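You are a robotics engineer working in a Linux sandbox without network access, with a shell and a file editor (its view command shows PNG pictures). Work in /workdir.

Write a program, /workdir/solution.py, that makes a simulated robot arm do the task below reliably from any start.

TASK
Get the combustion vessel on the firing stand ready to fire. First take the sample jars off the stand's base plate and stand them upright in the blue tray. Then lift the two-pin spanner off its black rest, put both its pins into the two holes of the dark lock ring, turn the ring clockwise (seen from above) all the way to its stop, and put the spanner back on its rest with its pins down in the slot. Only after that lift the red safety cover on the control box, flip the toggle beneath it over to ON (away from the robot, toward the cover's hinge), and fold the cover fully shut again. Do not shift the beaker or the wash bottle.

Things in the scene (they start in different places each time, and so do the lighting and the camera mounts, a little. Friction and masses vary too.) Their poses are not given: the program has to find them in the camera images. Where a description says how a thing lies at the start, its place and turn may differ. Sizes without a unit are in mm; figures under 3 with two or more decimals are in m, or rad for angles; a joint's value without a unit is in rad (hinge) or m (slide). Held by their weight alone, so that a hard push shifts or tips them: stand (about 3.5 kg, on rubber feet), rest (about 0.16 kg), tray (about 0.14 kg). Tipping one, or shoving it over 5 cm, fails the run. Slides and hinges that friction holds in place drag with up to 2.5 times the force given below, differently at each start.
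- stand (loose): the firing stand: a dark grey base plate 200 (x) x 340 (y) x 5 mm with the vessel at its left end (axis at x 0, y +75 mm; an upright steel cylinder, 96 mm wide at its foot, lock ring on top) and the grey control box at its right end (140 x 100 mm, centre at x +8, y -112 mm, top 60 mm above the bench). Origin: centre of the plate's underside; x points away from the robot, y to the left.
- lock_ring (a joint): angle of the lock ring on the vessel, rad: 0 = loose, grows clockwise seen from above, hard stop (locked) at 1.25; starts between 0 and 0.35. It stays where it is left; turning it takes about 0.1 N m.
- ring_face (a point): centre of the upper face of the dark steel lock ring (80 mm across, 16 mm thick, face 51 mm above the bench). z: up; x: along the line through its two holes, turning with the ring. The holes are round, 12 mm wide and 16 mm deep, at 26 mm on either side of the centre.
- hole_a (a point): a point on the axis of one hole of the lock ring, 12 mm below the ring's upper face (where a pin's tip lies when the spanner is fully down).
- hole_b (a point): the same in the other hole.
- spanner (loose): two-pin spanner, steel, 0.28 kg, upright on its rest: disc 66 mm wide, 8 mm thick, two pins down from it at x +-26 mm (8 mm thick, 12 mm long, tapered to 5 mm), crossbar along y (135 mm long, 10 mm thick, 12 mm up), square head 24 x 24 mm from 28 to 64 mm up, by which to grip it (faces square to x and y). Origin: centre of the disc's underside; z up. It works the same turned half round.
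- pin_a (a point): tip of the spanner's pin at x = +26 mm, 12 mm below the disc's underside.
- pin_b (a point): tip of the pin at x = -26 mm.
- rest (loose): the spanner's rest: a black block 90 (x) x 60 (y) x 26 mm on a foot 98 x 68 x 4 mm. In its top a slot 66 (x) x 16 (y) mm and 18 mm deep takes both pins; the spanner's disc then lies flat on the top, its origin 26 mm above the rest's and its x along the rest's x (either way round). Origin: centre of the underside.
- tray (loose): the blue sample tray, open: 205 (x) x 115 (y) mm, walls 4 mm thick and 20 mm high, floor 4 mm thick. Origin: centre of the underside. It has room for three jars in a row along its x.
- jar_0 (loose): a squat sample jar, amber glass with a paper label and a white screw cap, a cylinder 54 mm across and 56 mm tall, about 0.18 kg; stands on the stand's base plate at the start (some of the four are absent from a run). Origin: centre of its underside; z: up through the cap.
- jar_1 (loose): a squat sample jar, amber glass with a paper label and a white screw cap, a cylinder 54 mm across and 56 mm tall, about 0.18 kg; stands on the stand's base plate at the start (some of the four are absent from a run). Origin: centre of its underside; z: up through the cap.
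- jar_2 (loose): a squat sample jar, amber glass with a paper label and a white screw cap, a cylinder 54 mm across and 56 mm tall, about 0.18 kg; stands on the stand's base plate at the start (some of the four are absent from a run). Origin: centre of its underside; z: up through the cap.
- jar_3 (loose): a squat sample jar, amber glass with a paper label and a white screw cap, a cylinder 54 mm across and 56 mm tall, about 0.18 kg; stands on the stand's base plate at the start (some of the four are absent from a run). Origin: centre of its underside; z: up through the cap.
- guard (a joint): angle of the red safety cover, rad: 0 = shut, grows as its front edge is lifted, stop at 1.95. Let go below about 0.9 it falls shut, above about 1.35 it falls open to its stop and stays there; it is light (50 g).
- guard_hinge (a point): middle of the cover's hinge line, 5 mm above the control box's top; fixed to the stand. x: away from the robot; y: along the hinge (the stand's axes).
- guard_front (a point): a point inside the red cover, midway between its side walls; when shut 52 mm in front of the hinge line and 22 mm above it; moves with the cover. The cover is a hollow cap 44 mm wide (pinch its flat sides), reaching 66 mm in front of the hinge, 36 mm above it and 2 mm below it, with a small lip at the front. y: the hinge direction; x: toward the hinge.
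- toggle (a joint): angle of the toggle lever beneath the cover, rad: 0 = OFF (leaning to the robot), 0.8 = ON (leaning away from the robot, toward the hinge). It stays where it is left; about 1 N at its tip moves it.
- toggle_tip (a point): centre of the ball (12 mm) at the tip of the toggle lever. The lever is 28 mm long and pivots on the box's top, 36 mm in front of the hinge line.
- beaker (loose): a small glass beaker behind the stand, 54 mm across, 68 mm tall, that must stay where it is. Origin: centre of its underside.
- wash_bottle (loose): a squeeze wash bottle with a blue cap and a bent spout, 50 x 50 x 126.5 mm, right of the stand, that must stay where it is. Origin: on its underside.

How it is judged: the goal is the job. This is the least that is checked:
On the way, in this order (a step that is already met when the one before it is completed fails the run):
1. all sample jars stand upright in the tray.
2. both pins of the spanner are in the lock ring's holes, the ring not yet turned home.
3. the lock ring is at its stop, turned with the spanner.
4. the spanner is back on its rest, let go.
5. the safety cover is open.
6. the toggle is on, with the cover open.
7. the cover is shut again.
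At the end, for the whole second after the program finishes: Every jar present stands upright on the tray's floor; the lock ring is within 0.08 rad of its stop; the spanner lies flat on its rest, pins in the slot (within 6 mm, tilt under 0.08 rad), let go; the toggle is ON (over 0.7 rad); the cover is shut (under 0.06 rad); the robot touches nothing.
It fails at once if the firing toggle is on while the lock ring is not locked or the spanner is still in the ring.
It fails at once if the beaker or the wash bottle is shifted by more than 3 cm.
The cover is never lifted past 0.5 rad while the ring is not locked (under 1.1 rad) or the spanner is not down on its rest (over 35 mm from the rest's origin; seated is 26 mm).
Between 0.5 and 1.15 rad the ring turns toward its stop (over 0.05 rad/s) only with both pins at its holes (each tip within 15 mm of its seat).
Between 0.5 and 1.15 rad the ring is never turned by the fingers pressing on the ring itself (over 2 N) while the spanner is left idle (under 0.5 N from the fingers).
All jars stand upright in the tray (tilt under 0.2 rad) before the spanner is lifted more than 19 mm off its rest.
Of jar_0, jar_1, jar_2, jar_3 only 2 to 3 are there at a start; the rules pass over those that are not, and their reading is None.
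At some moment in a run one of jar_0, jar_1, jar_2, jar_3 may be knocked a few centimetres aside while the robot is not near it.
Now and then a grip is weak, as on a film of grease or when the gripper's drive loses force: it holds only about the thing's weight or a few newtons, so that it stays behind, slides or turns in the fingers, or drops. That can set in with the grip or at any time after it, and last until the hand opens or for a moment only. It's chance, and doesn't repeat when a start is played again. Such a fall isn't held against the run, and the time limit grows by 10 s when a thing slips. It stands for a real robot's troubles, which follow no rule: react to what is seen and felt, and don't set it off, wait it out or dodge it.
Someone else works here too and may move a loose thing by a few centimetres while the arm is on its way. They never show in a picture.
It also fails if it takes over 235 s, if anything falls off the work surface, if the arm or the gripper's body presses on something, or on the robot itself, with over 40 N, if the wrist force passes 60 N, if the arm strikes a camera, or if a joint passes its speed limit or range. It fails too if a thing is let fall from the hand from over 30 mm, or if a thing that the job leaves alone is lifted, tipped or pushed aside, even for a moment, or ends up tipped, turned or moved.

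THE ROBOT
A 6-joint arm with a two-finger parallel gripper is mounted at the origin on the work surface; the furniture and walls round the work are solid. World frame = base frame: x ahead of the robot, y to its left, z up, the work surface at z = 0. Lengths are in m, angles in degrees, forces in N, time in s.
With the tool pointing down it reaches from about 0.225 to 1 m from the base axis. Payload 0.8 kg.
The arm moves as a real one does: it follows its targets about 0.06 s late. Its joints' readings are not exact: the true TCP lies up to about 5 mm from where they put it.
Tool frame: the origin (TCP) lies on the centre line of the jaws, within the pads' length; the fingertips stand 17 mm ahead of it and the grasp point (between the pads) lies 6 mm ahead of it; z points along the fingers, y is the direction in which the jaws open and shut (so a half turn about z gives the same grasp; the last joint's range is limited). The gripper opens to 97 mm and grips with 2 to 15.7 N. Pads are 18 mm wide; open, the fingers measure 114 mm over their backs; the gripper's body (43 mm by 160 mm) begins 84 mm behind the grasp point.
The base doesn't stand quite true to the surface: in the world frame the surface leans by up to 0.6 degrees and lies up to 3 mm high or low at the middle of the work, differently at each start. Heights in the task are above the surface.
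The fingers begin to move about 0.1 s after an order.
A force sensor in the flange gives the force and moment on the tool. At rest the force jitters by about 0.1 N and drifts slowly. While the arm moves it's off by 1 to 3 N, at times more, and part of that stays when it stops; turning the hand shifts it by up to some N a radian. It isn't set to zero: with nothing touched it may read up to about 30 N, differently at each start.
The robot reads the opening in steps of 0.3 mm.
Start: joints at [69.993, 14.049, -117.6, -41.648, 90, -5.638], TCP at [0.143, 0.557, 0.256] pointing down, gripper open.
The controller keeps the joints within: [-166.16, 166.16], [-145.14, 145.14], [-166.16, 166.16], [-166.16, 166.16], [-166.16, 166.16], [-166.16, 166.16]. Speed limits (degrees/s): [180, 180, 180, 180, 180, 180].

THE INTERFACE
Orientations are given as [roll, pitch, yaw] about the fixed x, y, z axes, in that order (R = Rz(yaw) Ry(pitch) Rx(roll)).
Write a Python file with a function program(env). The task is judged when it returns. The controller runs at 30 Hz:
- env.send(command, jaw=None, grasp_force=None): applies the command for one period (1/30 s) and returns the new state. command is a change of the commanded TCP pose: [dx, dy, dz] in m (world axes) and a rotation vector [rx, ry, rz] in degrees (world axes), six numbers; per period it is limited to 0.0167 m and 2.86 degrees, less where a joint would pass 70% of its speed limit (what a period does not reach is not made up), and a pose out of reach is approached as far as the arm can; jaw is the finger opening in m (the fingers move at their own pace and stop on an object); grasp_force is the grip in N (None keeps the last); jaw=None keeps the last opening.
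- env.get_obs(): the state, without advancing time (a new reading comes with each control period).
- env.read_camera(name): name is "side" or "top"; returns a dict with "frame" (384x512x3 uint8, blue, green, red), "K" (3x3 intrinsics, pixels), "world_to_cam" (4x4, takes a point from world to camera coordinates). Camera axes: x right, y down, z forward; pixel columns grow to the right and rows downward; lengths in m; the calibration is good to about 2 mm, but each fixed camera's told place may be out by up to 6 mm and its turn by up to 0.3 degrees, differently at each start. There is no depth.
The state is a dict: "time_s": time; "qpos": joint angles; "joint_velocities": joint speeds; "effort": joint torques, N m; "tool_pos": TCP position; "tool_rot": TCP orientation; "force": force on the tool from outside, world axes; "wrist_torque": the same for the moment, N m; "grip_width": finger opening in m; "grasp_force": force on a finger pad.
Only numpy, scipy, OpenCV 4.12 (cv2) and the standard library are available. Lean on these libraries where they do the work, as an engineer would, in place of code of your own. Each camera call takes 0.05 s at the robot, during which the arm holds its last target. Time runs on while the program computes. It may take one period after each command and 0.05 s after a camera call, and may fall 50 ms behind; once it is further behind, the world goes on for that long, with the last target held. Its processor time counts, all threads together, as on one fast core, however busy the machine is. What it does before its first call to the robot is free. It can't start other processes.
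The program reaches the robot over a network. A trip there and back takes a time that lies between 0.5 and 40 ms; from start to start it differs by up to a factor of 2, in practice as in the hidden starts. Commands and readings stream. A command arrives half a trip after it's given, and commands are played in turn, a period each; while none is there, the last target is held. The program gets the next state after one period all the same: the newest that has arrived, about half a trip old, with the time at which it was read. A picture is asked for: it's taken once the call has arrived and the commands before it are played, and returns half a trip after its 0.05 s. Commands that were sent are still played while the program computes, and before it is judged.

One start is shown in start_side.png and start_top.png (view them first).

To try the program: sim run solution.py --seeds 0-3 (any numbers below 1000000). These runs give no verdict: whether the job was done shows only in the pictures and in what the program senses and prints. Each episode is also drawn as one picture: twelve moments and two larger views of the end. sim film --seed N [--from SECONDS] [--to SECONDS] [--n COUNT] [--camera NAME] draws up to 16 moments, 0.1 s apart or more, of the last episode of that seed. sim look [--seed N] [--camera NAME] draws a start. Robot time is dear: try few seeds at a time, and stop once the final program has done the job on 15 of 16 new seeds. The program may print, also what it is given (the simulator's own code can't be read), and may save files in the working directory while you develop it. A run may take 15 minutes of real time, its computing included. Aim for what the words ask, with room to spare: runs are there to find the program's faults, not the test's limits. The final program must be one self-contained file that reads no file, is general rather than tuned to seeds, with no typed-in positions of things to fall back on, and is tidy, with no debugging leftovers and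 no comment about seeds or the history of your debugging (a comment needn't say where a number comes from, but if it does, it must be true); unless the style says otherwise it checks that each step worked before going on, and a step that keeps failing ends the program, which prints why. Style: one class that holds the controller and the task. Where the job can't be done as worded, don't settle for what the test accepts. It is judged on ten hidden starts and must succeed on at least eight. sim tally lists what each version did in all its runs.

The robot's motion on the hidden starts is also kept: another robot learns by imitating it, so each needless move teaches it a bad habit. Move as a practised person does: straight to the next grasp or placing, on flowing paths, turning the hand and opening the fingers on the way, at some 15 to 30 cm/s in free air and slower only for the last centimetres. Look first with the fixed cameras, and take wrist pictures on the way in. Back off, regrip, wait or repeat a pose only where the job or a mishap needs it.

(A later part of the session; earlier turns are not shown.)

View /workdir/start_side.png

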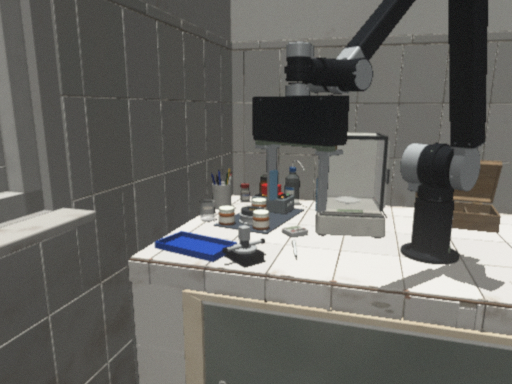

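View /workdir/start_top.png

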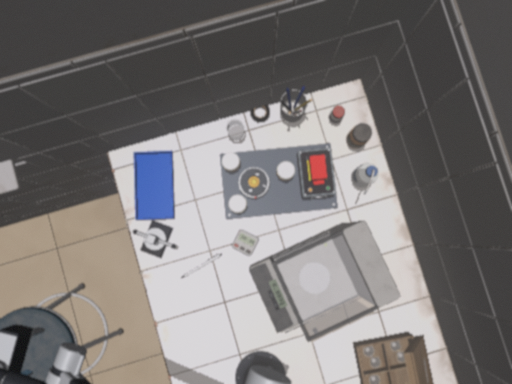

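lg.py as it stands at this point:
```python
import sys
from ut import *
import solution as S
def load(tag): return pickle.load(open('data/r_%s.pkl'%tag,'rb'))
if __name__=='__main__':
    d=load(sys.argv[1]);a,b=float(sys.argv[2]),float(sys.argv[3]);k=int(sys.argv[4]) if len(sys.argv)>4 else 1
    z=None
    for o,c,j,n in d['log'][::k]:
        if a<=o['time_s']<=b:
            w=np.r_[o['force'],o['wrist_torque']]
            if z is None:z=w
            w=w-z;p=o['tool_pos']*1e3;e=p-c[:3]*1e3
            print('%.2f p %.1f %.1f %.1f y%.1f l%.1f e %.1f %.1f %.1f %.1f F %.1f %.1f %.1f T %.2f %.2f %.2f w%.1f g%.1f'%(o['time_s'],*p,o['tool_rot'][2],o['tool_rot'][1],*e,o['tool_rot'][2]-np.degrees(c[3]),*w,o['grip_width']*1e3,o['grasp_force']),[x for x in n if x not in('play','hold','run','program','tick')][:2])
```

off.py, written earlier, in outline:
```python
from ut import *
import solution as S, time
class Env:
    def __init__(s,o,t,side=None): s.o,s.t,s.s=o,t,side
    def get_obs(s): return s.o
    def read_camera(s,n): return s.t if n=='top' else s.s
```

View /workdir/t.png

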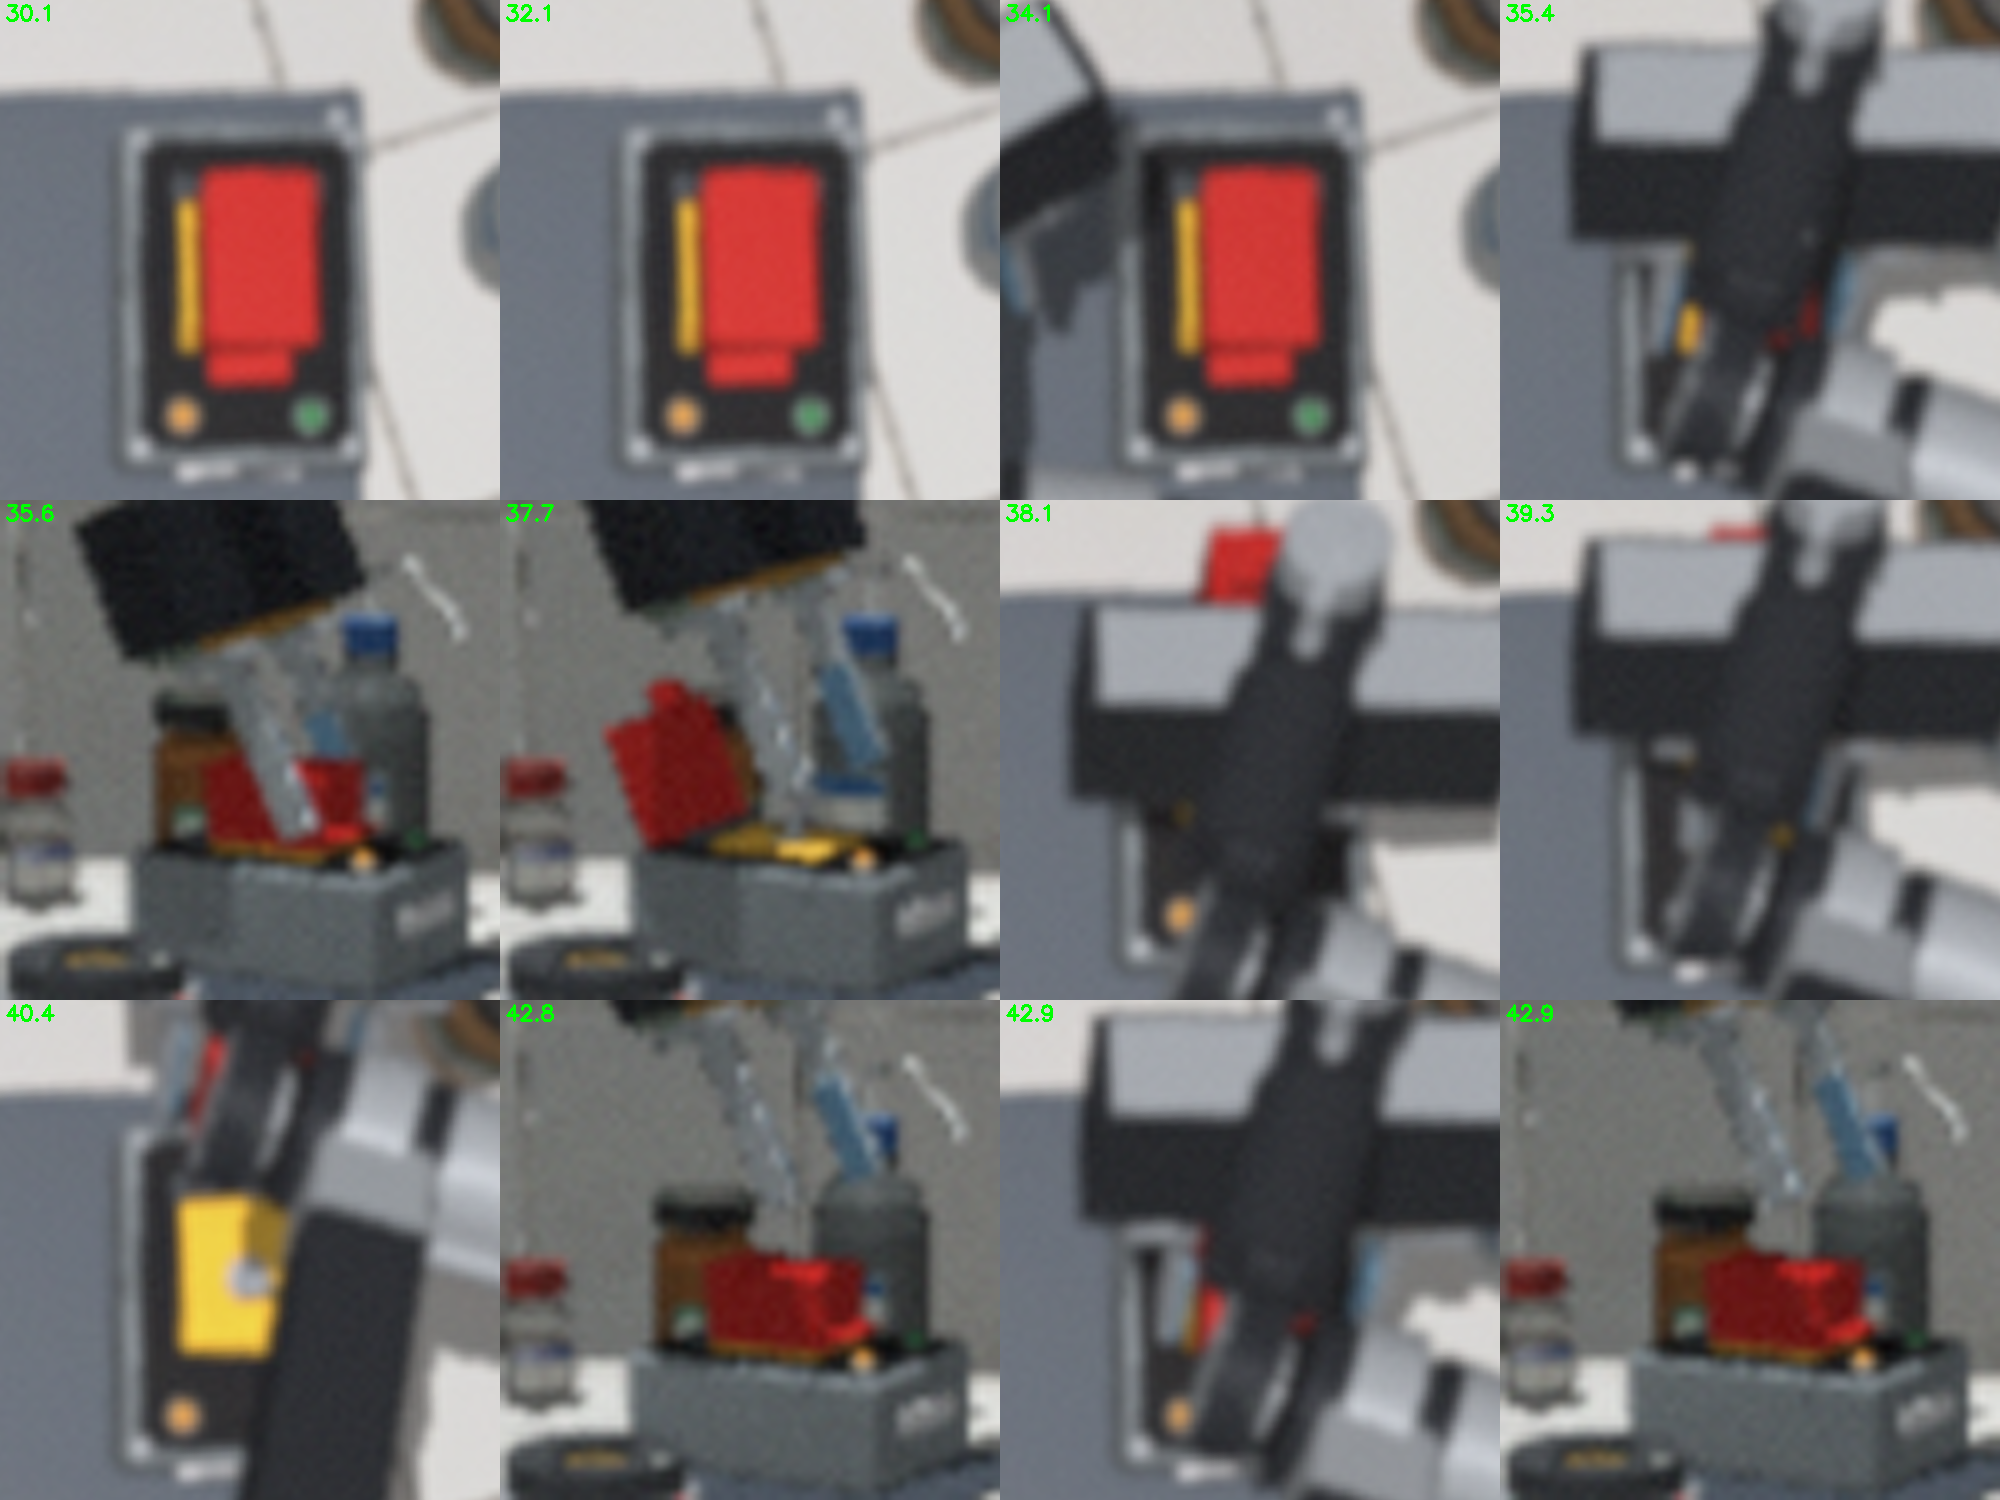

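View /workdir/pics/part_0_0.png

```bash
cd /workdir; cat > a7.py <<'E'
from lg import *
from off import Env
d=load(sys.argv[1]);L=[]
for p in d['pics']:
    if p.get('speed',1)<.1 and p['obs']['time_s']>1:
        r=S.FiringPrep(Env(p['obs'],p['cam']));r.sightings=list(d['sight']);r.stand=p['stand']
        sm=r.sight_marker;out=[]
        r.sight_marker=lambda v,h:out.append((sm(v,h),v.hidden.copy()))
        r.top_view();f,h=out[0]
        print('%.1f'%p['obs']['time_s'],p['obs']['tool_rot'][1:].round(),'%.2f %.2f'%(f.seen,f.fit),f.firm,round(f.pose[2],3))
        c=dict(p['cam']);c['frame']=c['frame'].copy();c['frame'][h>0,1]=255
        H=r.hand();ce=r.for_camera(H[:3]-.149*S.hand_rotation(H).as_matrix()[:,2])
        L.append(cross(rect(c,ce,H[3],.06,.1,.0005)))
cv2.imwrite('t.png',grid(L,4))
E
python3 a7.py 219102433
```

View /workdir/t.png

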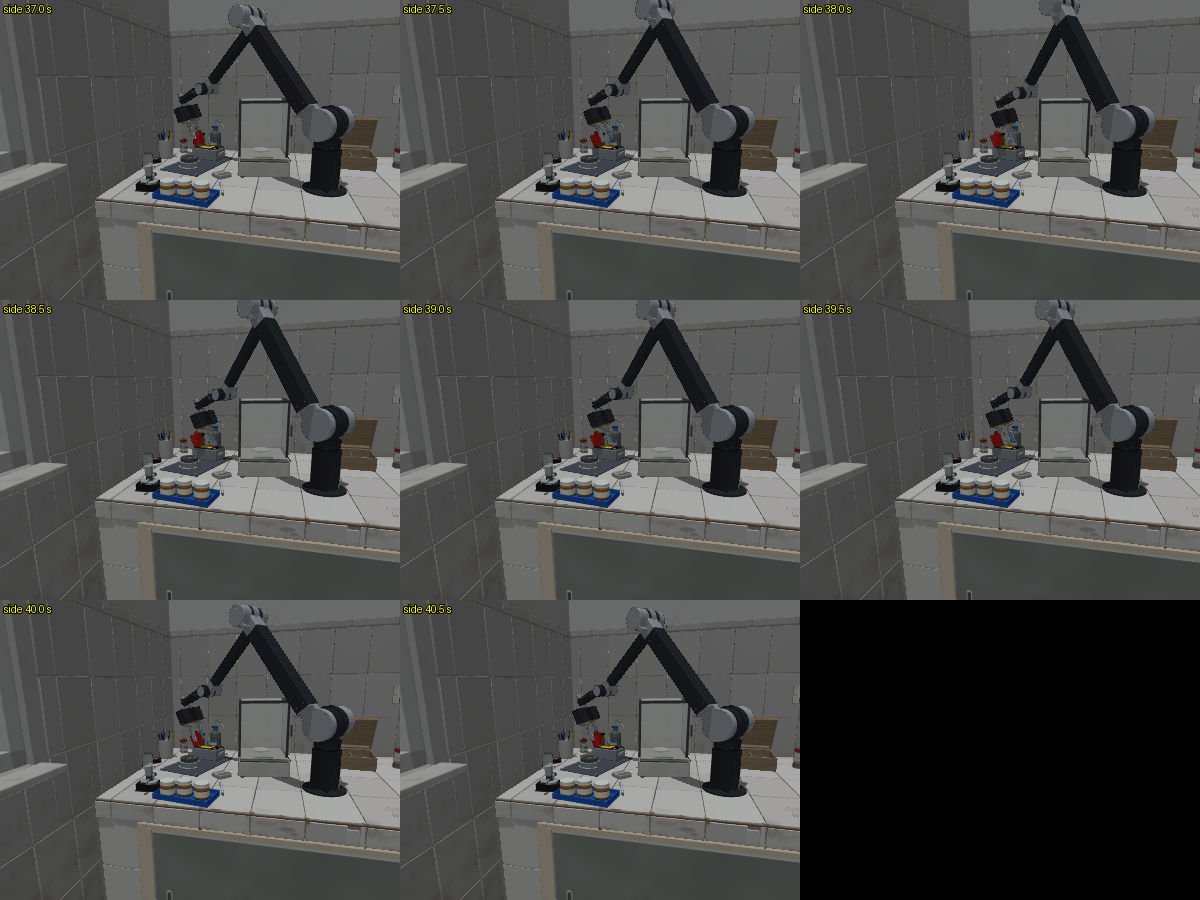

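```text
3.1 [ 12. -10.] 1.00 0.81 True 0.002
4.0 [ 12. -10.] 1.00 0.80 True 0.003
6.7 [ 12. -10.] 0.96 0.78 True 0.001
9.5 [-0.  0.] 1.00 0.71 True -0.003
12.5 [-0. -0.] 0.96 0.76 True 0.011
15.6 [  0. -40.] 0.99 0.83 True 0.003
19.4 [ -0. -10.] 0.97 0.91 True 0.002
21.0 [ 2. 58.] 0.93 0.83 True -0.052
22.5 [  4. 110.] 0.60 0.55 True 0.0
24.6 [ 4. 53.] 0.81 0.84 True -0.001
32.1 [  4. 110.] 0.57 0.57 True 0.004
35.4 [24. -3.] 1.00 0.79 True 0.0
38.1 [24. -3.] 1.00 0.81 True -0.001
39.3 [24. -3.] 1.00 0.80 True 0.002
40.4 [24. -3.] 1.00 0.70 True -0.0
```

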